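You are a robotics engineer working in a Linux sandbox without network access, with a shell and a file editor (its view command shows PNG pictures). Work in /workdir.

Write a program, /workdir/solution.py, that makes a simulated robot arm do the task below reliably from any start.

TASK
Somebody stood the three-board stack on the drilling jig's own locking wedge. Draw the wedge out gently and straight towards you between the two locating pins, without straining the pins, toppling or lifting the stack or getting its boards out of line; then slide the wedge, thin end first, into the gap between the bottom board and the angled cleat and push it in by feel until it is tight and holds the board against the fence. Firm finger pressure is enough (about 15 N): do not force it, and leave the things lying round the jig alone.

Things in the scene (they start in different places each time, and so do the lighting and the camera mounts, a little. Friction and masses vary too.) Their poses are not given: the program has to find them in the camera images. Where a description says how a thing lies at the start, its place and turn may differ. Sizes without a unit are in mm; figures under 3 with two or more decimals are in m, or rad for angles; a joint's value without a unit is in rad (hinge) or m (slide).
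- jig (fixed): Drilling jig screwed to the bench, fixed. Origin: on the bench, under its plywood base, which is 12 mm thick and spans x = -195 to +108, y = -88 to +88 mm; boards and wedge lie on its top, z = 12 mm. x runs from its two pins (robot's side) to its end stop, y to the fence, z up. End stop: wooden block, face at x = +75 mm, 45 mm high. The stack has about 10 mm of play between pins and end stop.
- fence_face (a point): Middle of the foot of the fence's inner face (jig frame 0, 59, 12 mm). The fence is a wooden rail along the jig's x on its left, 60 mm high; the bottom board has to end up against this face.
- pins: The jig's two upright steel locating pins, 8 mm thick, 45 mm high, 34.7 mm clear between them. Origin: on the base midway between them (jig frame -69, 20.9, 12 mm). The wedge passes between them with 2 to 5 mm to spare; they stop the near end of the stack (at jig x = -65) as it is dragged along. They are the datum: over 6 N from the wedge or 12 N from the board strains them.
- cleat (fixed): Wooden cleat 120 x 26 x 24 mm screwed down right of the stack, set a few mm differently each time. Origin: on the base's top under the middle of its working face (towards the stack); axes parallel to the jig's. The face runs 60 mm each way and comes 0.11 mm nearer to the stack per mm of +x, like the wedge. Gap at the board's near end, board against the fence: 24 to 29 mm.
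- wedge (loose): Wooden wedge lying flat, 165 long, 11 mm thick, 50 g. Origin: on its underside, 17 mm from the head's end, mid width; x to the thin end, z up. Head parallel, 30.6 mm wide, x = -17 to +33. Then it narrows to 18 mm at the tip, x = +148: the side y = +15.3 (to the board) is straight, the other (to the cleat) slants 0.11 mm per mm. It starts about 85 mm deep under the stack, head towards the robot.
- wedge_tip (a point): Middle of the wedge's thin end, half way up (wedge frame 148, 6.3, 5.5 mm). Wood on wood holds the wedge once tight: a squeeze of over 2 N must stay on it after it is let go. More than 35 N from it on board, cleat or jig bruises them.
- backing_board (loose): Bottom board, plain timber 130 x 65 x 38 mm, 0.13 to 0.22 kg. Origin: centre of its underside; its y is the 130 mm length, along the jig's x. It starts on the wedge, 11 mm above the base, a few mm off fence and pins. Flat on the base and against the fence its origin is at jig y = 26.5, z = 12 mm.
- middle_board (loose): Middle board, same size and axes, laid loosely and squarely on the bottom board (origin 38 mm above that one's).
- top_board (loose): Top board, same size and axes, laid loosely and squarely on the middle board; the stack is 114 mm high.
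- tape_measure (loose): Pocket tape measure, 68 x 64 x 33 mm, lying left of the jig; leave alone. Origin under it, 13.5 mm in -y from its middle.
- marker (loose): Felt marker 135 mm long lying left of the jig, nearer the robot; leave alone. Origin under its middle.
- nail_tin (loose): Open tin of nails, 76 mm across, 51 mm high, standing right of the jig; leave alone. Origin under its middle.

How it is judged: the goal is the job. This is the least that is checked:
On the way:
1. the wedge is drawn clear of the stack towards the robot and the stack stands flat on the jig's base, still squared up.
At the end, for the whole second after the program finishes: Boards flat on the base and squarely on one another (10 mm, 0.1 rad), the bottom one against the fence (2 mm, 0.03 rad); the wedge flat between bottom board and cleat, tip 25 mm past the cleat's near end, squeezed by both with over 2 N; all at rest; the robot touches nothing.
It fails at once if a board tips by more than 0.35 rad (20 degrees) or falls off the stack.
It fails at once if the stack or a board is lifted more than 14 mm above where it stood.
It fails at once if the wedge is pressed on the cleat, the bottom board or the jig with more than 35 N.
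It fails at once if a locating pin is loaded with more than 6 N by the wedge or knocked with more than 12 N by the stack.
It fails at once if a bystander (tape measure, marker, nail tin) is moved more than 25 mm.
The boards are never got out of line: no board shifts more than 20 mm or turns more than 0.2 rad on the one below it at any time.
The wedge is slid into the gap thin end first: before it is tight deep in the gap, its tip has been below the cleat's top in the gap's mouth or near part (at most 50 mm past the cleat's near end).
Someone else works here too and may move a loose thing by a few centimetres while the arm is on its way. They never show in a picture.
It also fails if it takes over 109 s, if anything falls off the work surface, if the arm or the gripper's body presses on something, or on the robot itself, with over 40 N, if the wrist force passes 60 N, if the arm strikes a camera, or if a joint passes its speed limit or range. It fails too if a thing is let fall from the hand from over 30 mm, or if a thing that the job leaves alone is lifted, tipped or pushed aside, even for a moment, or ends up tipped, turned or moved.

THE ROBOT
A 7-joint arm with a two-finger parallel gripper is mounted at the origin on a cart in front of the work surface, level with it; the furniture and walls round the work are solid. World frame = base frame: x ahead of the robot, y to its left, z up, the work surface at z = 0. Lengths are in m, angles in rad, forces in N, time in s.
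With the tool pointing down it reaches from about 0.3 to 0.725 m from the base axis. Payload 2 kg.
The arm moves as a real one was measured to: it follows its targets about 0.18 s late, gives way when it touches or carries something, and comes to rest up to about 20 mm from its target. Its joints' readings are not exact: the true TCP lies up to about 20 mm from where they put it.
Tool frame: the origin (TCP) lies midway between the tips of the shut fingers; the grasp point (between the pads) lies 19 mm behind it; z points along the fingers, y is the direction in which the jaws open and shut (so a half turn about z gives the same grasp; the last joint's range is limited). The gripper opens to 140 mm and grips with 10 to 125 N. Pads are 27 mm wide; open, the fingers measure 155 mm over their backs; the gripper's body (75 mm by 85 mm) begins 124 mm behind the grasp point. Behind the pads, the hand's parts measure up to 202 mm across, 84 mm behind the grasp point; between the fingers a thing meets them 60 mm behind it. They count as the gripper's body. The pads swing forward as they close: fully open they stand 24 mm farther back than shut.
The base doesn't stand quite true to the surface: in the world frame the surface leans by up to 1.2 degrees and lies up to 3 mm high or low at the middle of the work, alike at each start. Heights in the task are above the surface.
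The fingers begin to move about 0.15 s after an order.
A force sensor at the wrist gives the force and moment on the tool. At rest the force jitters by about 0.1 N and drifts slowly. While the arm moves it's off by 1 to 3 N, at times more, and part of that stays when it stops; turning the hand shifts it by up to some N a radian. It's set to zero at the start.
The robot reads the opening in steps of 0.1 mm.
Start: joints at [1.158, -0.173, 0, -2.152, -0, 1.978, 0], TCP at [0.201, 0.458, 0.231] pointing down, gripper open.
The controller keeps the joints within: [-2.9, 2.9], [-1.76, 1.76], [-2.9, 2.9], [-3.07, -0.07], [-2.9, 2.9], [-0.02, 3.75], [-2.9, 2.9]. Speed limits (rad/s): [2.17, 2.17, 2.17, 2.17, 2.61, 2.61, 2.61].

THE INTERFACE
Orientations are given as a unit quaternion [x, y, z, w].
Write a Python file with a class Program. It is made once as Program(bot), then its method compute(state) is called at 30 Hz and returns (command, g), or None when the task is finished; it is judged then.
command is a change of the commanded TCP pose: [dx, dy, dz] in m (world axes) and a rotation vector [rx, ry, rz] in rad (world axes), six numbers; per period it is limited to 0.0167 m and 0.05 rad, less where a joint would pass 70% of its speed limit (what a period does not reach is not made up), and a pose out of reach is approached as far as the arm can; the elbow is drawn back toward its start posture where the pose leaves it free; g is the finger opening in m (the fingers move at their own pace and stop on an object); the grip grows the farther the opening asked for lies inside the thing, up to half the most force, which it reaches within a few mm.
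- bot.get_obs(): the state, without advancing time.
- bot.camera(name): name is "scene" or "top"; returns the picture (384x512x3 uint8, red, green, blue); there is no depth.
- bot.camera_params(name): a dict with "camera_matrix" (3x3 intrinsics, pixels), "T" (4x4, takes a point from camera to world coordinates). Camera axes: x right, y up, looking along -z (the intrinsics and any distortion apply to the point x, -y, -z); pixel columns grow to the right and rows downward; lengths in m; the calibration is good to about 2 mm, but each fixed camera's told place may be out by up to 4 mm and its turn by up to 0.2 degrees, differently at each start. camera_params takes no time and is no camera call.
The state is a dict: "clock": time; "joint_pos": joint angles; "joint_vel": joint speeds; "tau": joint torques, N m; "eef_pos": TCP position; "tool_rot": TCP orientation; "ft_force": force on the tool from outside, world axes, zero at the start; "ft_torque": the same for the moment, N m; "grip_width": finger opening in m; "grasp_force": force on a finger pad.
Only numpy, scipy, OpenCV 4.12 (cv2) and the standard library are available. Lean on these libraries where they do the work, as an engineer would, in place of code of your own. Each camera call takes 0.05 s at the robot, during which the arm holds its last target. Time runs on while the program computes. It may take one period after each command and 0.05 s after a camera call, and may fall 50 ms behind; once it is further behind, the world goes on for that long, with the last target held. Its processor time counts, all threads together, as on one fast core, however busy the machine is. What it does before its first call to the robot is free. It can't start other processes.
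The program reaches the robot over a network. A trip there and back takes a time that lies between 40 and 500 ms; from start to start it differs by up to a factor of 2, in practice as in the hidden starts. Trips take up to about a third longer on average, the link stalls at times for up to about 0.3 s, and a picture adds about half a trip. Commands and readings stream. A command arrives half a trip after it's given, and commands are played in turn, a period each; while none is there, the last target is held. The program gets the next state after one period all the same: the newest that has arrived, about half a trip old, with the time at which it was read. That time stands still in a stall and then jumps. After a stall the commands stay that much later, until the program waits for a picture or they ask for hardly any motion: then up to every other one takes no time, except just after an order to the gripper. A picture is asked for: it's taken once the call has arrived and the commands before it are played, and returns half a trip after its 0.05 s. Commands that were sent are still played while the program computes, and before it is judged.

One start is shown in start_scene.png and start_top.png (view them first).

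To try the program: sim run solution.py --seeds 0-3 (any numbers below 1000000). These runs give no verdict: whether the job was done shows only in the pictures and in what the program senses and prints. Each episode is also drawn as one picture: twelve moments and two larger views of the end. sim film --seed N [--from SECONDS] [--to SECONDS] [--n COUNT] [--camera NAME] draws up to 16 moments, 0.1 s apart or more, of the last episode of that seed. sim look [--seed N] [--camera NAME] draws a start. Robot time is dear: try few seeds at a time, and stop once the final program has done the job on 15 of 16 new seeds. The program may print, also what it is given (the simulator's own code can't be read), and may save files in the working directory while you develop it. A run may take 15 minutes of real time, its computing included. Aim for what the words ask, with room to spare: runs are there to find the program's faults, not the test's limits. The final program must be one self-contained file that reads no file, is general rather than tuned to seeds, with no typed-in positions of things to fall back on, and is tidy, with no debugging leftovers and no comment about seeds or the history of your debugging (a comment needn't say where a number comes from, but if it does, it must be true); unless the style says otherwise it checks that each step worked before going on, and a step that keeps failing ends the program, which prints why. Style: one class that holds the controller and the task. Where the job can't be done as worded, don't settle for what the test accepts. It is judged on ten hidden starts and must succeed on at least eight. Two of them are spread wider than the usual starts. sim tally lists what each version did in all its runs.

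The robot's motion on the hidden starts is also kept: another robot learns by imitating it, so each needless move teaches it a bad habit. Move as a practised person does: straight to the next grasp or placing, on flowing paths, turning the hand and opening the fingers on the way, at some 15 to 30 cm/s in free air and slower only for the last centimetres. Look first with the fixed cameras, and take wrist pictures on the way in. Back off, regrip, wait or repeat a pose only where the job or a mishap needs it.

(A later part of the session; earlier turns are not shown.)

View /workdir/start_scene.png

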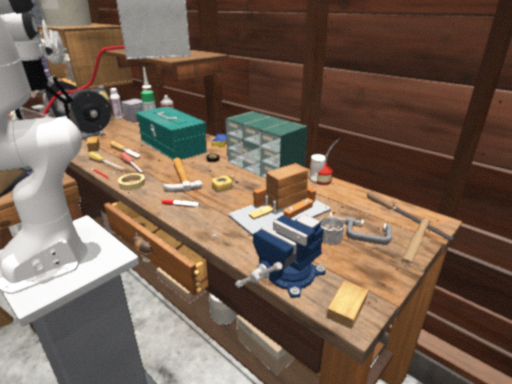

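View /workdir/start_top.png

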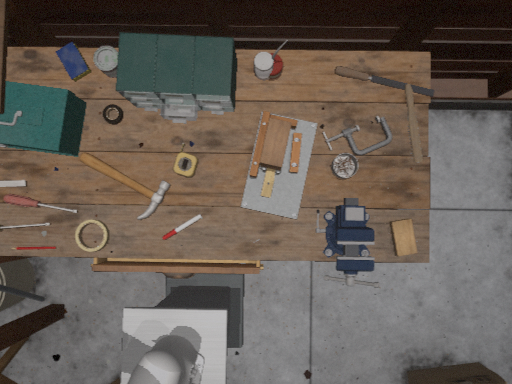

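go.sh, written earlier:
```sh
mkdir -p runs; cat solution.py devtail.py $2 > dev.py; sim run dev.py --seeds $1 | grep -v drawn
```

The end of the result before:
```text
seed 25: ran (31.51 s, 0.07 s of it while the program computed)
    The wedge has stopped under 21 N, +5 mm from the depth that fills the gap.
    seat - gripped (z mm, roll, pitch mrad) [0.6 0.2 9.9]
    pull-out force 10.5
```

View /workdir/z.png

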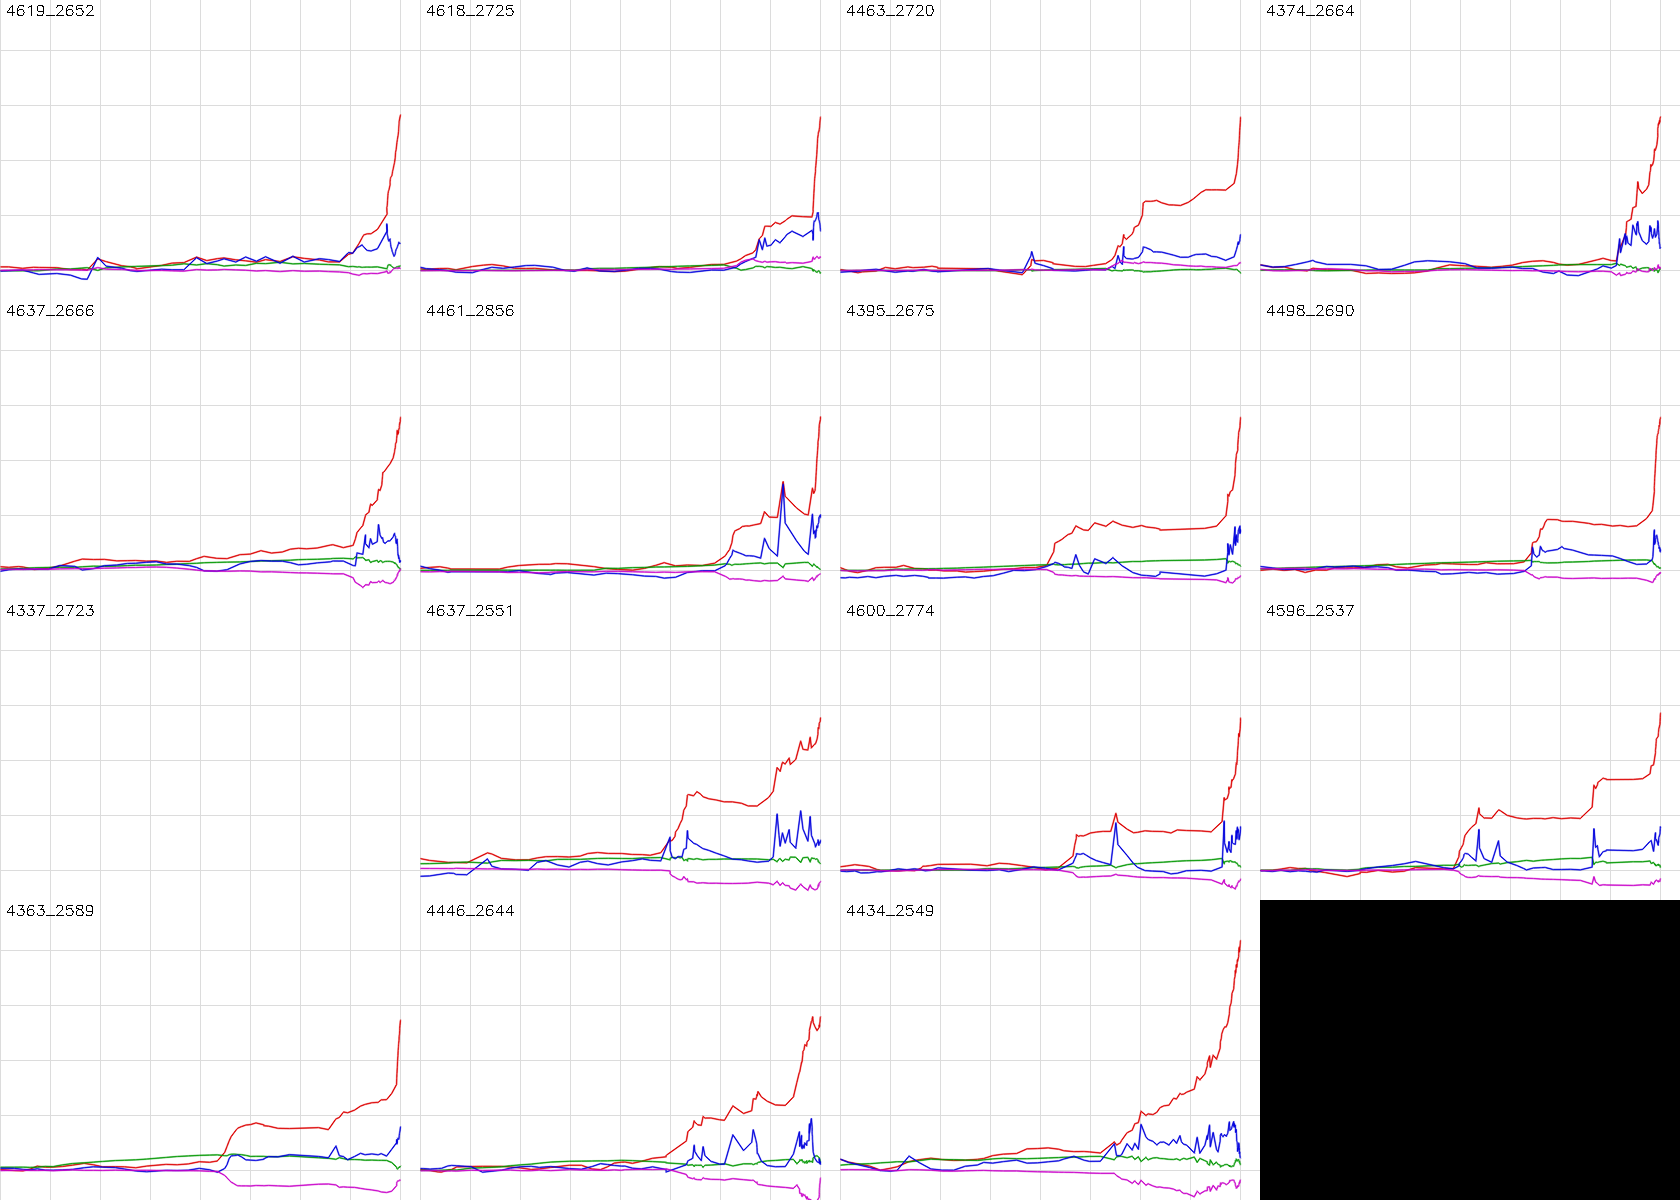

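```bash
cd /workdir && cat solution.py
```

```bash
cd /workdir && cat go.sh pull.py devtail.py fx.py summ.py edlib.py; sim tally
```

```text
"""Draw the locking wedge from under a stack of boards and lock the stack with it.

The fixed cameras locate the jig, its parts and the fingers by fitting their outlines. All
moves are planned in the jig's frame. A servo cancels the arm's joint friction and lets the
hand give way to the wrist forces along chosen axes.
"""
from collections import deque

import cv2
import numpy as np
from scipy.interpolate import BSpline
from scipy.spatial.transform import Rotation

cv2.setNumThreads(1)

DT = 1 / 30
MM = 1e-3


def prism(outline, z0, z1):
    """Corners of an upright prism given in mm, the lower ring first."""
    return np.array([[x, y, z] for z in (z0, z1) for x, y in outline]) * MM


def block(x0, x1, y0, y1, z0, z1):
    return prism([(x0, y0), (x1, y0), (x1, y1), (x0, y1)], z0, z1)


# Shapes, with heights in the jig's frame. A part's pose is (x, y, yaw) or (x, y, yaw, lift).
BASE = block(-195, 108, -88, 88, 0, 12)
FENCE = block(-97, 97, 59, 81, 12, 72)
END_STOP = block(75, 95, -27, 59, 12, 57)
CLEAT = block(-60, 60, -26, 0, 12, 36)
STACK = block(-64, 64, -31.5, 31.5, 12, 126)    # as it shows: 1 mm inside the boards' faces
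WEDGE = prism([(-17, -15.3), (33, -15.3), (148, -2.7), (148, 15.3), (-17, 15.3)], 12, 23)
BASE_TOP, FENCE_Y, PINS_Y = 12 * MM, 59 * MM, 20.9 * MM
BOARD_LENGTH, BOARD_WIDTH, CLEAT_LENGTH = 130 * MM, 65 * MM, 120 * MM
HEAD_WIDTH, TIP_WIDTH, TIP_X, WEDGE_HEIGHT, TAPER = 30.6 * MM, 18 * MM, 148 * MM, 11 * MM, 0.11
TIP = np.array([TIP_X, 6.3 * MM, 0])
TIGHT_Y = FENCE_Y - BOARD_WIDTH - HEAD_WIDTH / 2    # the wedge's y with the board at the fence
BENCH_LEAN = Rotation.from_rotvec([0.008, -0.003, 0]).as_matrix()

# The arm: link geometry (a, d, alpha), impedance in the joints and at the flange, friction.
LINKS = [(0, 0.333, 0), (0, 0, -np.pi / 2), (0, 0.316, np.pi / 2), (0.0825, 0, np.pi / 2),
         (-0.0825, 0.384, -np.pi / 2), (0, 0, np.pi / 2), (0.088, 0, np.pi / 2)]
FLANGE, TOOL = 0.107, 0.3509
JOINT_STIFFNESS = np.diag([40, 30, 50, 25, 35, 25, 10])
FLANGE_STIFFNESS = np.diag([400, 400, 400, 15, 15, 15])
JOINT_DAMPING = np.diag([4.5, 7.5, 5.5, 5, 3.5, 2, 1])
FLANGE_DAMPING = np.diag([37, 37, 37, 2, 2, 2])
JOINT_FRICTION = np.array([0.72, 0.9, 0.6, 0.85, 0.62, 0.7, 0.41])
JOINT_OFFSETS = np.array([6, 3, 2, -5, 18, -13, 4]) * 1e-3    # true minus read, calibrated by camera
NEAREST_REACH = 0.31      # of the upright hand, with some room left in the elbow
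ELBOW_RETURN = 0.7        # 1/s at which the arm's own controller draws joint 3 back
SENSOR_ARM = 0.35         # from the TCP up to the point that the moments refer to
DEAD_TIME = 0.33          # from a command to the first reading that shows it
SPRING = 270.0            # N/m of the hand along the jig

# Servo settings along the jig's axes (x, y, z, roll, pitch, yaw): how fast a position error
# is taken out (1/s), and how fast the hand gives way to a load (m/s per N, rad/s per N m).
LOOSE = (np.zeros(6), np.zeros(6))
EXACT = (np.full(6, 1.6), np.zeros(6))
CENTRING = (np.array([1, 0, 1, 1, 1, 0.5]), np.array([0, 0.002, 0.001, 0, 0, 0.03]))
DRAWING = (np.array([0, 1.2, 1.2, 1.2, 0.8, 1.2]), np.array([0, 0.002, 0.001, 0, 0, 0.03]))
GUIDED = (np.full(6, 1.4), np.array([0, 0.002, 0.001, 0, 0, 0.03]))
SEATING = (np.array([0, 0, 0, 1.2, 0.8, 0]), np.array([0, 0.003, 0.001, 0, 0, 0.05]))
POSE_SCALE = np.repeat([1, 0.15], 3)    # a turn counts as the way the wedge's tip goes
LOAD_SLACK = np.array([0, 0.3, 0.5, 0, 0, 0.03])    # smaller loads are not given way to

GRIP_X = 3 * MM           # where along the wedge the pads take it
PAD_CLEARANCE = 3 * MM    # finger tips above the wedge's underside
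OPEN = 50 * MM
DRAWN_TIP_X = -83 * MM    # the tip is clear of the pins here
ENTERED_TIP_X = -51 * MM  # and past the corners of board and cleat here
HOVER = 1.5 * MM          # the tip is carried this far above the base
HEAD_UP = 0.045 * np.array([0, 0, TIP_X - GRIP_X, 0, 1, 0])    # a tilt about the tip, 7 mm at the head
DRAW_SPEED, ENTRY_SPEED = 0.025, 0.024
PUSH, FIRM_PUSH = 15.0, 18.0    # N


def turn(yaw):
    c, s = np.cos(yaw), np.sin(yaw)
    return np.array([[c, -s, 0], [s, c, 0], [0, 0, 1]])


def place(points, pose):
    return points @ turn(pose[2]).T + [pose[0], pose[1], pose[3] if len(pose) > 3 else 0]


def on_bench(points, pose):
    """Jig frame to world, for the jig's pose (x, y, yaw, z)."""
    return points @ (BENCH_LEAN @ turn(pose[2])).T + [pose[0], pose[1], pose[3]]


def smoothstep(u):
    u = np.clip(u, 0, 1)
    return u * u * (3 - 2 * u)


def dead_zone(value, width):
    return value - np.clip(value, -width, width)


def jacobians(q):
    """World Jacobians of the TCP and of the flange."""
    frame, origins, axes = np.eye(4), [], []
    for (a, d, alpha), angle in zip(LINKS, q):
        ca, sa, c, s = np.cos(alpha), np.sin(alpha), np.cos(angle), np.sin(angle)
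        frame = frame @ [[c, -s, 0, a], [s * ca, c * ca, -sa, -d * sa],
                         [s * sa, c * sa, ca, d * ca], [0, 0, 0, 1]]
        origins.append(frame[:3, 3])
        axes.append(frame[:3, 2])
    origins, axes = np.array(origins), np.array(axes)
    return [np.c_[np.cross(axes, origins[-1] + length * axes[-1] - origins), axes].T
            for length in (TOOL, FLANGE)]


def finger_tips(opening):
    """The last 30 mm of both fingers in the tool frame; they swing back as they open."""
    setback = 100 * (1 - np.sqrt(1 - (opening / MM / 200 - 0.049) ** 2))
    half = opening / MM / 2 + 0.5
    return [np.array([[x, side * (half + y * thickness), -setback - up]
                      for up, thickness in ((0.5, 5.5), (30, 9))
                      for x in (-12.5, 12.5) for y in (0, 1)]) * MM for side in (-1, 1)]


def project(camera, points):
    local = (points - camera["T"][:3, 3]) @ camera["T"][:3, :3] * [1, -1, -1]
    return (local @ camera["camera_matrix"].T)[..., :2] / local[..., 2:]


def sample(image, uv, method=cv2.INTER_LINEAR):
    return cv2.remap(image, uv.astype(np.float32), None, method, borderMode=cv2.BORDER_REPLICATE)


def woodiness(image, pixels):
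    """Red minus blue, balanced so that the grey base reads zero in light and shade alike."""
    x, y = np.meshgrid(np.linspace(-0.18, 0.09, 20), np.linspace(-0.078, -0.066, 3))
    strip = sample(image, pixels(np.stack([x, y, 0 * x + BASE_TOP], -1)))
    return image[..., 0] - image[..., 2] * np.median(strip[..., 0] / (strip[..., 2] + 0.1))


def silhouette(body, pixels, covers=(), keep=None, dim_sides=False):
    """Points on a convex body's outline: body points, outward image normals, and the width in
    pixels of the dim side face seen there. Points behind the pixel sets `covers` are left out."""
    uv, ring_size = pixels(body), len(body) // 2
    ring = cv2.convexHull(uv.astype(np.float32), returnPoints=False).ravel()
    weights, normals = [], []
    for a, b in zip(ring, np.roll(ring, -1)):
        length = np.linalg.norm(uv[b] - uv[a])
        along = np.linspace(1.2, length - 1.2, int(length / 1.2) if length > 2.4 else 0) / length
        corner = np.eye(len(body))
        weights.append(np.outer(1 - along, corner[a]) + np.outer(along, corner[b]))
        normals.append(np.tile((uv[b] - uv[a])[::-1] * [1, -1] / length, (len(along), 1)))
    weights, normals = np.vstack(weights), np.vstack(normals)
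    points = weights @ body
    spots = pixels(points)
    side = np.sum((spots - pixels(weights @ np.tile(body[ring_size:], (2, 1)))) * normals, 1)
    seen = np.ones(len(points), bool) if keep is None else keep(points)
    for cover in covers:
        hull = cv2.convexHull(cover.astype(np.float32))
        seen &= [cv2.pointPolygonTest(hull, tuple(spot), True) < -1.5 for spot in spots]
    return points[seen], normals[seen], side[seen] * dim_sides


def find_edges(signal, uv, normals, side, reach):
    """Offset and height of the steepest fall of `signal` along each normal. A side face is
    about half as bright as the top, so where it is narrow the fall has two steps."""
    steps = np.arange(-reach - 1, reach + 1.01, 0.25)
    rays = steps[:, None] * normals[:, None]
    inner = uv - np.where(side < 3.5, side, 0)[:, None] * normals
    profile = sum(sample(signal, (start + k * normals[:, ::-1] * [1, -1])[:, None] + rays, cv2.INTER_CUBIC)
                  for start in (uv, inner) for k in (-0.7, 0, 0.7)) / 6
    fall = profile[:, :-6] - profile[:, 6:]
    peak = fall[:, 1:-1].argmax(1) + 1
    a, b, c = (fall[np.arange(len(fall)), peak + k] for k in (-1, 0, 1))
    offset = steps[peak + 3] + 0.25 * np.clip(0.5 * (a - c) / np.minimum(a - 2 * b + c, -1e-6), -1, 1)
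    return offset, np.where((b >= a) & (b >= c), b, 0)


def fit_outlines(views, guess, spread, reaches=(4, 2, 1.5)):
    """Robust fit of parameters x, expected within `spread` of `guess`, to edges in pictures.

    A view is (signal, pixels(points, x), outline(x)). Returns x and each view's count of
    outline points that lie on an edge.
    """
    x, spread = np.array(guess, float), np.array(spread)
    for reach in reaches:
        slopes, misses, owners = [np.zeros((0, len(x)))], [[]], [[]]
        for index, (signal, pixels, outline) in enumerate(views):
            points, normals, side = outline(x)
            if len(points) == 0:
                continue
            uv = pixels(points, x)
            offset, height = find_edges(signal, uv, normals, side, reach)
            slope = np.stack([np.sum((pixels(points, x + 0.01 * step) - uv) * normals, 1) / 0.01
                              for step in np.diag(spread)], 1)
            found = height > 10
            slopes.append(slope[found])
            misses.append(offset[found])
            owners.append(np.full(found.sum(), index))
        slope, miss, owner = np.vstack(slopes), np.concatenate(misses), np.concatenate(owners)
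        step = np.zeros(len(x))
        for scale in reach * np.array([1, 0.6, 0.4, 0.35]):
            weight = 11 / (1 + ((miss - slope @ step) / scale) ** 2) ** 2
            step = np.linalg.solve(slope.T @ (slope * weight[:, None]) + np.eye(len(x)),
                                   slope.T @ (weight * miss) + (guess - x) / spread)
        x += step * spread
    on_edge = np.abs(miss - slope @ step) < 0.6
    return x, [int(np.sum(on_edge & (owner == index))) for index in range(len(views))]


def edge_contrast(signal, uv, normals, shifts):
    """Summed fall of `signal` across an outline, for each of its image shifts."""
    steps = np.arange(-15, 15.1, 0.5)
    spots = uv + np.stack(np.meshgrid(steps, steps), -1).reshape(-1, 1, 2)
    fall = np.sum(sample(signal, spots - normals) - sample(signal, spots + 1.3 * normals), 1)
    return sample(fall.reshape(len(steps), -1), (shifts[None] - steps[0]) / 0.5)[0]


def search_jig(image, camera):
    """Rough pose of the jig: a template of grey base and wooden parts, matched over the bench."""
    cell, half, middle = 4 * MM, 48, -43.5 * MM
    xs, ys = np.arange(0.15, 1.0, cell), np.arange(-0.7, 0.35, cell)
    x, y = np.meshgrid(xs, ys, indexing="ij")
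    warmth = np.clip((image[..., 0] - image[..., 2]) / (image.sum(2) + 20), 0, 0.12)
    bench = sample(warmth, project(camera, np.stack([x, y, 0 * x + BASE_TOP], -1)))
    grid = np.stack(np.meshgrid(*[np.arange(-half, half + 1) * cell] * 2, indexing="ij"), -1)
    best, pose = -np.inf, None
    for yaw in np.radians(np.arange(-75, 46, 3)):
        u, v = np.moveaxis(grid @ turn(yaw)[:2, :2] + [middle, 0], -1, 0) / MM

        def area(x0, x1, y0, y1):
            return (u > x0) & (u < x1) & (v > y0) & (v < y1)

        grey = area(-195, 108, -88, 88) & ~(area(-97, 97, 59, 90) | area(-65, 95, -6, 60)
                                            | area(-145, -60, 5, 35) | area(-60, 60, -52, -26))
        rest = area(-215, 128, -108, 108) & ~grey
        template = (rest / rest.sum() - grey / grey.sum()).astype(np.float32)
        _, score, _, (j, i) = cv2.minMaxLoc(cv2.matchTemplate(bench, template, cv2.TM_CCORR))
        if score > best:
            best = score
            pose = [xs[i + half] - middle * np.cos(yaw), ys[j + half] - middle * np.sin(yaw), yaw, 0]
    return np.array(pose)


class Program:
    """The task is a generator that sets the planned hand pose once a period; servo() follows it."""

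    def __init__(self, bot):
        self.bot = bot
        self.cameras = {name: bot.camera_params(name) for name in ("top", "scene")}
        self.state = bot.get_obs()
        self.fresh = True                 # whether the state is newer than the one before
        self.opening = self.state["grip_width"]

        self.jig = self.cleat = self.stack = self.wedge = None
        self.scene_shift = np.zeros(2)    # pixels by which the scene camera differs from the top one
        self.axes = np.eye(3)             # the jig's frame in the arm's own readings
        self.origin = np.zeros(3)
        self.gripped = None               # the hand's pose with the wedge flat on the base
        self.held = None                  # the wedge's pose relative to the hand

        self.plan = None                  # x, y, z and a rotation vector from "straight down"
        self.history = deque(maxlen=26)
        self.mode = LOOSE
        self.target = None                # the plan as commanded, with all corrections
        self.trim, self.unloaded_trim = np.zeros(6), np.zeros(6)
        self.friction_sign = np.zeros(7)
        self.load, self.load_zero = np.zeros(6), np.zeros(6)
        self.strain = 0.0                 # how far a load holds the hand behind the plan
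        self.press = 0.0                  # wanted force between wedge and base
        self.sent = (self.state["eef_pos"].copy(), Rotation.from_quat(self.state["tool_rot"]))
        self.steps = self.task()

    def compute(self, state):
        self.fresh = state["clock"] > self.state["clock"]
        self.state = state
        self.feel()
        try:
            next(self.steps)
        except StopIteration:
            return None
        except RuntimeError as reason:
            print(f"Stopped: {reason}")
            return None
        return self.servo(), self.opening

    # ---------------------------------------------------------------- the task

    def task(self):
        self.survey()
        yield from self.approach()
        yield from self.grip_wedge()
        yield from self.draw_wedge()
        yield from self.enter_gap()
        yield from self.push_tight()
        yield from self.let_go()
        self.check_result()

    def survey(self):
        """Find the jig and its parts."""
        camera = self.cameras["top"]
        for _ in range(3):
            image = self.picture("top")
            rough = search_jig(image, camera)

            def pixels(points, pose=rough):
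                return project(camera, on_bench(points, pose))

            wood = woodiness(image, pixels)
            self.jig, (on_base,) = fit_outlines(
                [(-wood, pixels, lambda pose: self.base_outline(lambda p: pixels(p, pose)))],
                rough, [0.01, 0.01, 0.05, 0.003])
            self.cleat, on_cleat = self.fit_part(wood, CLEAT, [0, -0.025, np.arctan(TAPER)],
< truncated lines 316-481 >
...lf.mode, self.press, self.strain = LOOSE, 0.0, 0.0
        self.friction_sign[:] = 0
        self.replan_from_here()
        loaded = self.target - self.plan
        for share in smoothstep(np.linspace(0, 1, 15)):
            self.trim = (1 - share) * loaded + share * self.unloaded_trim
            yield
        self.opening = OPEN
        yield from self.pause(1.5, until=lambda: self.state["grip_width"] > HEAD_WIDTH + 5 * MM)
        away = np.r_[-0.2, self.plan[1], 0.11, self.plan[3:]]
        yield from self.move([self.plan + [-0.015, 0, 0.05, 0, 0, 0], away], 0.2)
        yield from self.settle()

    def check_result(self):
        wood = self.wood("top")
        wedge, count = self.fit_part(wood, WEDGE, [self.wedge[0], TIGHT_Y, 0], [0.003, 0.004, 0.03],
                                     [(STACK, self.stack), (CLEAT, self.cleat)])
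        if count < 15 or abs(wedge[1] - TIGHT_Y) > 2.5 * MM or wedge[0] < self.tight_x() - 20 * MM:
            raise RuntimeError("the wedge is not home in the gap")
        self.wedge = wedge
        if not self.fit_stack(wood, 0, [(WEDGE, wedge)]) or abs(self.stack[2]) > 0.04:
            raise RuntimeError("the stack is not square against the fence")
        print("The wedge is tight and holds the board against the fence.")

    # ---------------------------------------------------------------- geometry in the jig's frame

    def cleat_corner_y(self):
        return self.cleat[1] - TAPER * CLEAT_LENGTH / 2

    def tight_x(self):
        """The wedge's x when it fills the gap between the cleat and a board at the fence."""
        gap = FENCE_Y - BOARD_WIDTH - self.cleat[1]
        return self.cleat[0] + (gap - TIP_WIDTH) / TAPER - TIP_X

    def held_wedge(self):
        hand = self.hand()
        return np.r_[place(np.r_[self.held[:2], 0], hand[[0, 1, 5]])[:2], hand[5] + self.held[2]]

    def hand_for_tip(self, x, y):
        """The planned pose, moved so that the held wedge lies along the jig with its tip at x, y."""
        yaw = -self.held[2]
        spot = [x, y] - (turn(yaw) @ place(TIP, self.held))[:2]
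        return np.r_[spot, self.plan[2:5], yaw]

    # ---------------------------------------------------------------- seeing

    def picture(self, name):
        return self.bot.camera(name).astype(np.float32)

    def pixels(self, name, points):
        shift = self.scene_shift if name == "scene" else 0
        return project(self.cameras[name], on_bench(points, self.jig)) + shift

    def wood(self, name, image=None):
        return woodiness(self.picture(name) if image is None else image, lambda p: self.pixels(name, p))

    @staticmethod
    def base_outline(pixels, covers=()):
        return silhouette(BASE, pixels, [pixels(body) for body in (FENCE, *covers)])

    def fit_part(self, wood, body, guess, spread, neighbours=(), keep=None, name="top", dim_sides=True):
        """A wooden part's pose, from the stretches of its outline that do not border on `neighbours`."""
        covers = [self.pixels(name, place(*neighbour)) for neighbour in neighbours]

        def pixels(points, pose):
            return self.pixels(name, place(points, pose))

        def outline(pose):
            return silhouette(body, lambda p: pixels(p, pose), covers, keep, dim_sides)

        pose, (count,) = fit_outlines([(wood, pixels, outline)], np.array(guess, float), spread)
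        return pose, count

    def fit_stack(self, wood, lift, neighbours):
        """The stack's pose from above. Its top is dimmed to match its sides, so that only the
        edge against the base is left."""
        guess = [3 * MM, FENCE_Y - BOARD_WIDTH / 2 - 2 * MM, 0, lift]
        top = self.pixels("top", place(block(-30, 30, -12, 12, 126, 126), guess))
        level = max(np.median(sample(wood, top[None])), 15)
        fixed = [(FENCE, (0, 0, 0)), (END_STOP, (0, 0, 0))]
        self.stack, count = self.fit_part(120 * np.minimum(wood / level, 0.45), STACK, guess,
                                          [0.005, 0.004, 0.03, 1e-6], fixed + neighbours, dim_sides=False)
        return count > 15

    def find_buried_wedge(self, wood):
        """The wedge as it lies between the pins, however deep under the stack."""
        xs = np.arange(-0.2, -0.085, 2 * MM)
        heads = np.array([[[x - 17 * MM + dx, PINS_Y + dy, BASE_TOP + WEDGE_HEIGHT]
                           for dx in (4 * MM, -4 * MM) for dy in (-8 * MM, 0, 8 * MM)] for x in xs])
        rise = sample(wood, self.pixels("top", heads)) @ [1, 1, 1, -1, -1, -1]
        guess = [xs[rise.argmax()], PINS_Y, 0]
        stack_seen = self.fit_stack(wood, WEDGE_HEIGHT, [(WEDGE, guess)])
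        wedge, count = self.fit_part(wood, WEDGE, guess, [0.005, 0.005, 0.05], [(STACK, self.stack)])
        if stack_seen and count > 20:
            self.wedge = wedge
        return stack_seen and count > 20

    def sight_fingers_and_wedge(self):
        """Look at the wedge afresh, and correct the arm's readings by where the fingers really are."""
        images = {name: self.picture(name) for name in ("scene", "top")}
        self.state = self.bot.get_obs()
        if not self.find_buried_wedge(self.wood("top", images["top"])):
            return False

        def shifted(points, shift):
            return self.pixels("scene", points) + shift

        covers = (END_STOP, place(STACK, self.stack))
        shift, (on_base,) = fit_outlines(
            [(-self.wood("scene", images["scene"]), shifted,
              lambda s: self.base_outline(lambda p: shifted(p, s), covers))], np.zeros(2), [3, 3], (5, 2.5, 1.5))
        if on_base < 50:
            return False
        self.scene_shift = self.scene_shift + shift

        error = self.finger_error(images)
        if error is None:
            return False
        self.origin = self.origin - self.axes @ error
        self.plan[:3] += error
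        self.replan_from_here()
        return True

    def finger_error(self, images):
        """How far the black finger tips are from where the arm's readings put them, or None."""
        tcp, tool = self.tool()
        fingers = finger_tips(self.state["grip_width"])
        trials = np.stack(np.meshgrid(*[np.arange(-28, 29, 2) * MM] * 3), -1).reshape(-1, 3)
        score, views = -np.sum(trials ** 2, 1) / 0.012 ** 2, []
        for name, image in images.items():
            def pixels(points, error, name=name):
                return self.pixels(name, points @ tool.T + tcp + error)

            def outline(error, pixels=pixels):
                parts = [silhouette(finger, lambda p: pixels(p, error), [pixels(other, error)],
                                    lambda p: p[:, 2] > finger[:, 2].min() + 2 * MM)
                         for finger, other in (fingers, fingers[::-1])]
                return [np.concatenate(column) for column in zip(*parts)]

            brightness, none = image.mean(2), np.zeros(3)
            points, normals, _ = outline(none)
            score += edge_contrast(-np.log(np.minimum(brightness, 110) + 10), pixels(points, none), normals,
                                   pixels(none, trials) - pixels(none, none))
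            views.append((-brightness, pixels, outline))
        error, counts = fit_outlines(views, trials[score.argmax()], [0.004] * 3, (1.5, 1.5, 1.2))
        return error if min(counts) >= 5 else None

    def sight_gap(self):
        """Check that the stack has come down, and measure the board and the wedge in the hand."""
        for _ in range(3):
            wood_from_side, wood = self.wood("scene"), self.wood("top")
            self.state = self.bot.get_obs()
            square = self.fit_stack(wood, 0, []) and abs(self.stack[2]) < 0.1
            top, on_top = self.fit_part(wood_from_side, STACK, self.stack + [0, 0, 0, WEDGE_HEIGHT / 2],
                                        [0.005, 1e-6, 1e-6, 0.006], keep=lambda p: p[:, 2] > 0.09, name="scene")
            hand = self.hand()
            lift = (hand - self.gripped) @ [0, 0, 1, 0, -0.11, 0]    # of the thin part, which is in view
            wedge, on_wedge = self.fit_part(wood, WEDGE, np.r_[self.held_wedge(), lift],
                                            [0.006, 0.004, 0.008, 1e-6], keep=lambda p: p[:, 0] > 0.06)
            askew = on_top > 15 and (top[3] > 8 * MM or abs(top[0] - self.stack[0]) > 20 * MM)
            if askew or not square:
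                problem = "the stack does not stand flat and square on the base"
            elif on_wedge < 15:
                problem = "the wedge is not seen in the hand"
            else:
                self.held = np.r_[(np.r_[wedge[:2] - hand[:2], 0] @ turn(hand[5]))[:2], wedge[2] - hand[5]]
                return
        raise RuntimeError(problem)

    # ---------------------------------------------------------------- moving and feeling

    def tool(self):
        """The tool's measured position and rotation in the jig's frame."""
        misread = jacobians(self.state["joint_pos"])[0] @ JOINT_OFFSETS
        rotation = Rotation.from_rotvec(misread[3:]) * Rotation.from_quat(self.state["tool_rot"])
        return (self.state["eef_pos"] + misread[:3] - self.origin) @ self.axes, self.axes.T @ rotation.as_matrix()

    def hand(self):
        """The hand's measured pose, in the same terms as the plan."""
        position, rotation = self.tool()
        return np.r_[position, Rotation.from_matrix(rotation * [1, -1, -1]).as_rotvec()]

    def hand_velocity(self):
        return jacobians(self.state["joint_pos"])[0][:3] @ self.state["joint_vel"] @ self.axes

    def raw_load(self):
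        """Force and moment on the hand along the jig's axes. The sideways force is taken from
        the moment, which the arm's own motion disturbs far less."""
        force, moment = self.state["ft_force"] @ self.axes, self.state["ft_torque"] @ self.axes
        return np.r_[force[0], moment[0] / SENSOR_ARM, force[2], moment]

    def feel(self):
        self.load += 0.5 * (self.raw_load() - self.load_zero - self.load)

    def zero_load(self):
        self.load_zero, self.load = self.raw_load(), np.zeros(6)

    def replan_from_here(self):
        """Take the resting hand's pose as the plan, without changing the command."""
        here = self.hand()
        self.trim += self.plan - here
        self.plan = here
        self.history.clear()

    def move(self, waypoints, speed, ramp=0.4, brake=0.4, until=None, start_speed=0.0, end_speed=0.0):
        """Follow a spline from the planned pose past the waypoints, ending on the last one."""
        points = np.array([self.plan, *waypoints])
        degree = min(3, len(points) - 1)
        knots = np.r_[[0] * degree, np.linspace(0, 1, len(points) - degree + 1), [1] * degree]
        path = BSpline(knots, points, degree)(np.linspace(0, 1, 200))
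        way = np.r_[0, np.cumsum(np.linalg.norm(np.diff(path, axis=0) * POSE_SCALE, axis=1))]
        lost = (ramp * (speed - start_speed) + brake * (speed - end_speed)) / 2
        duration = max((way[-1] + lost) / speed, 0.7 * (ramp + brake))
        t = np.arange(DT / 2, duration, DT)
        rise, fall = smoothstep(t / ramp), smoothstep((duration - t) / brake)
        travel = np.cumsum(speed * rise * fall + start_speed * (1 - rise) + end_speed * (1 - fall))
        for s in travel / travel[-1] * way[-1]:
            if until and until():
                return
            self.plan = np.array([np.interp(s, way, column) for column in path.T])
            yield

    def pause(self, seconds, until=None):
        for _ in range(round(seconds / DT)):
            if until and until():
                return
            yield

    def settle(self, exactly=False):
        """Wait for the arm to come to rest, or to be right on the plan."""
        def arrived():
            miss = np.abs(self.hand() - self.plan)
            if exactly:
                return np.all(miss < [0.003, 0.002, 0.002, 0.02, 0.02, 0.01])
            return np.linalg.norm(self.hand_velocity()) < 0.02 and miss[:3].max() < 0.015

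        yield from self.pause(1.2, until=arrived)

    def tracking_error(self):
        """The readings are late by a varying time, so compare them with the nearest recent plan."""
        past = np.array(self.history)[:max(1, len(self.history) - 7)]
        fine = np.linspace(0, len(past) - 1, 60)
        misses = np.array([np.interp(fine, np.arange(len(past)), column) for column in past.T]).T - self.hand()
        miss = misses[np.linalg.norm(misses * POSE_SCALE, axis=1).argmin()] * POSE_SCALE
        return np.clip(dead_zone(miss, 0.15 * MM), -5 * MM, 5 * MM) / POSE_SCALE

    def servo(self):
        """The command that takes the soft, sticky arm along the plan."""
        hold, give = self.mode
        velocity = (self.plan - self.history[-1]) / DT if self.history else np.zeros(6)
        self.history.append(self.plan.copy())
        calm = 1 / (1 + np.sum((velocity * POSE_SCALE / 0.025) ** 2))
        surplus = dead_zone(self.load - [0, 0, self.press, 0, 0, 0], LOAD_SLACK)
        correction = (calm * hold * self.tracking_error() + give * surplus) * self.fresh
        self.trim += correction * DT

        # Lead the plan by as much as the joints' friction and damping will hold the hand back.
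        q = self.state["joint_pos"] + DEAD_TIME * self.state["joint_vel"]
        tcp, flange = jacobians(q)
        tcp = np.kron(np.eye(2), self.axes.T) @ tcp
        inverse = np.linalg.pinv(tcp)
        joint_speeds = inverse @ velocity - (np.eye(7) - inverse @ tcp)[:, 2] * ELBOW_RETURN * q[2]
        heading = (joint_speeds + inverse @ correction) * DT / 0.0015
        self.friction_sign = np.clip(self.friction_sign + np.clip(heading, -0.4, 0.4), -1, 1)
        drag = 0.7 * (JOINT_DAMPING + flange.T @ FLANGE_DAMPING @ flange) @ joint_speeds
        yielding = tcp @ np.linalg.inv(JOINT_STIFFNESS + flange.T @ FLANGE_STIFFNESS @ flange)
        lead = yielding @ (JOINT_FRICTION * self.friction_sign + drag)

        # Running ahead of a held-back hand would also twist it; turn that into a pure push or pull.
        behind = self.plan[0] - self.hand()[0] - 0.17 * self.hand_velocity()[0] - 0.06 * velocity[0]
        self.strain += 0.4 * ((behind if give.any() and not hold[0] else 0) - self.strain)
        bend = yielding @ tcp[0]
        lead[1:] += bend[1:] / bend[0] * self.strain

        self.target = self.plan + self.trim + lead
        reading = self.target - tcp @ JOINT_OFFSETS
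        position = self.origin + self.axes @ reading[:3]
        rotation = Rotation.from_matrix(self.axes @ Rotation.from_rotvec(reading[3:]).as_matrix() * [1, -1, -1])
        shift, twist = position - self.sent[0], (rotation * self.sent[1].inv()).as_rotvec()
        shift *= min(1, 0.015 / (np.linalg.norm(shift) + 1e-12))
        twist *= min(1, 0.04 / (np.linalg.norm(twist) + 1e-12))
        self.sent = (self.sent[0] + shift, Rotation.from_rotvec(twist) * self.sent[1])
        return np.r_[shift, twist]
```

```text
mkdir -p runs; cat solution.py devtail.py $2 > dev.py; sim run dev.py --seeds $1 | grep -v drawn

_Q=Program
class Program(_Q):
    def task(s):
        yield from _P.task(s)
        yield from s.pause(1)
        s.mode=EXACT
        yield from s.move([s.seat+[0,0,.03,0,0,0],s.seat+[0,0,.015,0,0,0],s.seat],.1,brake=1.2)
        yield from s.settle(True);yield from s.pause(.3)
        yield from _P.close_fingers(s)
        s.mode=DRAWING;s.replan_from_here();x0=s.hand()[0];F=0
        for i in range(150):
            s.plan[0]-=.0008;F=max(F,s.load[0]);yield
            if s.hand()[0]<x0-.008:break
        print('pull-out force %.1f'%F)

import pickle, os, time
_P=Program
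class _Bot:
    def __init__(s,bot,o): s.b=bot;s.o=o;s.pics=[]
    def camera(s,n):
        im=s.b.camera(n);s.pics.append(dict(name=n,img=im,obs=s.b.get_obs(),tag=s.o.tag()));return im
    def camera_params(s,n): return s.b.camera_params(n)
    def get_obs(s): return s.b.get_obs()
class Program(_P):
    def __init__(s,bot):
        np.set_printoptions(suppress=True,precision=1,linewidth=170)
        s.log=[];s.last='';super().__init__(_Bot(bot,s))
    def tag(s):
        import sys
        f=sys._getframe();n=[]
        while f: n.append(f.f_code.co_name);f=f.f_back
        return n[n.index('task')-1] if 'task' in n else ''
    def compute(s,st):
        r=super().compute(st)
        g=s.steps;n=[]
        while g is not None and hasattr(g,'gi_code'): n.append(g.gi_code.co_name);g=g.gi_yieldfrom
        tag='/'.join(x[:6] for x in n[1:3])
        if s.plan is not None:
            s.log.append(dict(s.state,tag=tag,plan=s.plan.copy(),hand=s.hand(),load=s.load.copy(),trim=s.trim.copy(),fs=s.friction_sign.copy(),g=s.opening,cp=s.sent[0],cR=s.sent[1].as_quat(),axes=s.axes,origin=s.origin))
        if r is None:
            pickle.dump(dict(log=s.log,pics=s.bot.pics,cams=s.cameras,jig=s.jig,cleat=s.cleat,stack=s.stack,wedge=s.wedge,held=s.held),open('/workdir/runs/r_%d_%d.pkl'%(s.cameras['top']['T'][0,3]*1e4,-s.cameras['top']['T'][1,3]*1e4),'wb'))
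            print('id %d_%d'%(s.cameras['top']['T'][0,3]*1e4,-s.cameras['top']['T'][1,3]*1e4),'jig',s.jig*1e3,'cleat',s.cleat*1e3,'stack',s.stack*1e3,'wedge',s.wedge*1e3)
        return r
    def sight_fingers_and_wedge(s):
        o=s.origin.copy();r=super().sight_fingers_and_wedge();print('fingers',r,(o-s.origin)@s.axes*1e3,getattr(s,'counts',0),'wedge',s.wedge*1e3,'stack',s.stack*1e3);return r
    def sight_gap(s):
        if not hasattr(s,'cleat0'): s.cleat0=1
        h=s.held.copy();fp=s.fit_part
        def spy(*a,**k):
            r=fp(*a,**k)
            if k.get('name')=='scene': s.side=r
            return r
        s.fit_part=spy;r=super().sight_gap();del s.fit_part;print('held',h*1e3,'->',s.held*1e3,'stack',s.stack*1e3,'side',getattr(s,'side',[0])[0]*1e3,getattr(s,'side',[0,0])[1],'n',getattr(s,'nstack',0),getattr(s,'nw',0),'clearance %.1f'%((place(np.array([-.065,-.0325,0]),s.stack)[1]-s.cleat_corner_y()-.018)*1e3));return r
    def let_go(s):
        print('depth vs expected %.1f, y %.1f yaw %.1f'%((s.held_wedge()[0]-s.tight_x())*1e3,s.held_wedge()[1]*1e3,s.held_wedge()[2]*1e3),'load',s.load*[1,1,1,10,10,10]);s.seat=s.hand();print('seat - gripped (z mm, roll, pitch mrad)',(s.seat-s.gripped)[2:5]*1e3);yield from super().let_go()
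    def close_fingers(s):
        r=yield from super().close_fingers()
        c=[l for l in s.log if 'close' in l['tag'] and abs(l['load'][1])>.25 and l['grip_width']>.031]
        print('first contact: true-planned y %.1f'%(-np.sign(c[0]['load'][1])*(c[0]['grip_width']-.0306)*500-(c[0]['hand'][1]-s.wedge[1])*1e3) if c else 'centred','hand',(s.hand()-np.r_[s.wedge[:2],0,0,0,s.wedge[2]])*1e3)
        return r
import pickle,glob,os,sys,numpy as np,cv2
fs=sorted(glob.glob('runs/r_*'),key=os.path.getmtime)[-int(sys.argv[1]):];O=[]
for f in fs:
    d=pickle.load(open(f,'rb'));L=[l for l in d['log'] if 'push' in l['tag']]
    im=np.full((300,420,3),255,'u1')
    for k in range(0,25,5):cv2.line(im,(0,270-k*11),(420,270-k*11),(220,220,220))
    for k in range(0,420,50):cv2.line(im,(k,0),(k,300),(220,220,220))
    if L:
        x=np.array([l['hand'][0] for l in L])*1e3;x-=x[-1];ld=np.array([l['load'] for l in L])
        for v,c in ((-ld[:,0],(0,0,220)),(ld[:,1],(0,150,0)),(ld[:,2],(220,0,0)),((ld[:,5]-.1*ld[:,1])*10,(200,0,200))):cv2.polylines(im,[(np.c_[400+x*10,270-v*11]*16).astype('i4')],False,c,1,cv2.LINE_AA,4)
    cv2.putText(im,f[7:16],(5,15),0,.5,(0,0,0));O.append(im)
O+=[O[0]*0]*(-len(O)%4);cv2.imwrite('z.png',cv2.vconcat([cv2.hconcat(O[i:i+4]) for i in range(0,len(O),4)]))
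import pickle,glob,sys,os,numpy as np
np.set_printoptions(suppress=True,precision=1,linewidth=220)
for f in sorted(glob.glob('runs/r_*'),key=os.path.getmtime)[-int(sys.argv[1]):]:
    d=pickle.load(open(f,'rb'));L=d['log'];A=lambda k:np.array([l[k] for l in L]);tag=A('tag');h=A('hand')*1e3;ld=A('load');t=A('clock')
    T=lambda s:np.array([s in x for x in tag]);g=T('grip_w')&(A('grasp_force')<3);c=T('grip_w')&(h[:,2]<20);dr=T('draw_w')&(h[:,0]>-215);e=T('enter');p=T('push')
    hx=h[dr,0];tt=t[dr];v=max((np.interp(tt,tt,hx)-np.interp(tt+.3,tt,hx))/.3)
    print(f[7:16],'zmin %.1f | grip Fy %.1f Fz %.1f | draw Fx %.1f Fy %.1f Mz %.2f Fz %.1f..%.1f dy %.1f..%.1f dz %.1f v %.0f | entry F %.1f | push %.1f Fy %.1f | q4 %.2f T %.1f'%(h[g,2].min(),np.abs(ld[c&(A('grip_width')<.045),1]).max(),ld[c,2].max(),ld[dr,0].max(),np.abs(ld[dr,1]).max(),np.abs(ld[dr,5]).max(),ld[dr,2].min(),ld[dr,2].max(),(h[dr,1]-h[dr,1][0]).min(),(h[dr,1]-h[dr,1][0]).max(),(h[dr,2]-h[dr,2][0]).max(),v,np.abs(ld[e,:2]).max(),-ld[:,0].min(),np.abs(ld[p,1]).max(),A('joint_pos')[:,3].min(),t[-1]))
import re
s=open('solution.py').read()
def rep(a,b):
    global s
    assert a in s,a
    s=s.replace(a,b)
def method(name,new):
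    global s
    m=re.search(r'    def %s\(.*?(?=\n    def |\n    @|\n    # ----|\Z)'%name,s,re.S);assert m,name
    s=s[:m.start()]+new.strip('\n')+'\n'+s[m.end():]
versions 1-1: 8 runs
version 2, exp1.py: 2 runs, on seeds 0-1; peak wrist force 20 N, highest fall 0 mm, largest shift of a thing to be left alone 0 mm
version 3, dev.py: 2 runs, on seeds 0-1; peak wrist force 24 N, highest fall 1 mm, largest shift of a thing to be left alone 38 mm
version 4, dev.py: 4 runs, on seeds 2-5; peak wrist force 18 N, highest fall 1 mm, largest shift of a thing to be left alone 0 mm
version 5, dev.py: 6 runs, on seeds 6-11; peak wrist force 16 N, highest fall 1 mm, largest shift of a thing to be left alone 0 mm
version 6, dev.py: 2 runs, on seeds 8-9; peak wrist force 8 N, highest fall 1 mm, largest shift of a thing to be left alone 0 mm
version 7, dev.py: 2 runs, on seeds 8-9; peak wrist force 8 N, highest fall 1 mm, largest shift of a thing to be left alone 0 mm
version 8, dev.py: 2 runs, on seeds 7-8; peak wrist force 14 N, highest fall 1 mm, largest shift of a thing to be left alone 0 mm
version 9, dev.py: 1 runs, on seeds 8; peak wrist force 15 N, highest fall 1 mm, largest shift of a thing to be left alone 0 mm
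version 10, dev.py: 3 runs, on seeds 0,8,21; peak wrist force 15 N, highest fall 1 mm, largest shift of a thing to be left alone 0 mm
version 11, dev.py: 3 runs, on seeds 20,23,25; peak wrist force 15 N, highest fall 1 mm, largest shift of a thing to be left alone 0 mm
version 12, dev.py: 2 runs, on seeds 23,25; peak wrist force 15 N, highest fall 1 mm, largest shift of a thing to be left alone 0 mm
version 13, dev.py: 1 runs, on seeds 25; peak wrist force 23 N, highest fall 1 mm, largest shift of a thing to be left alone 0 mm
The program as it stands hasn't run.
```

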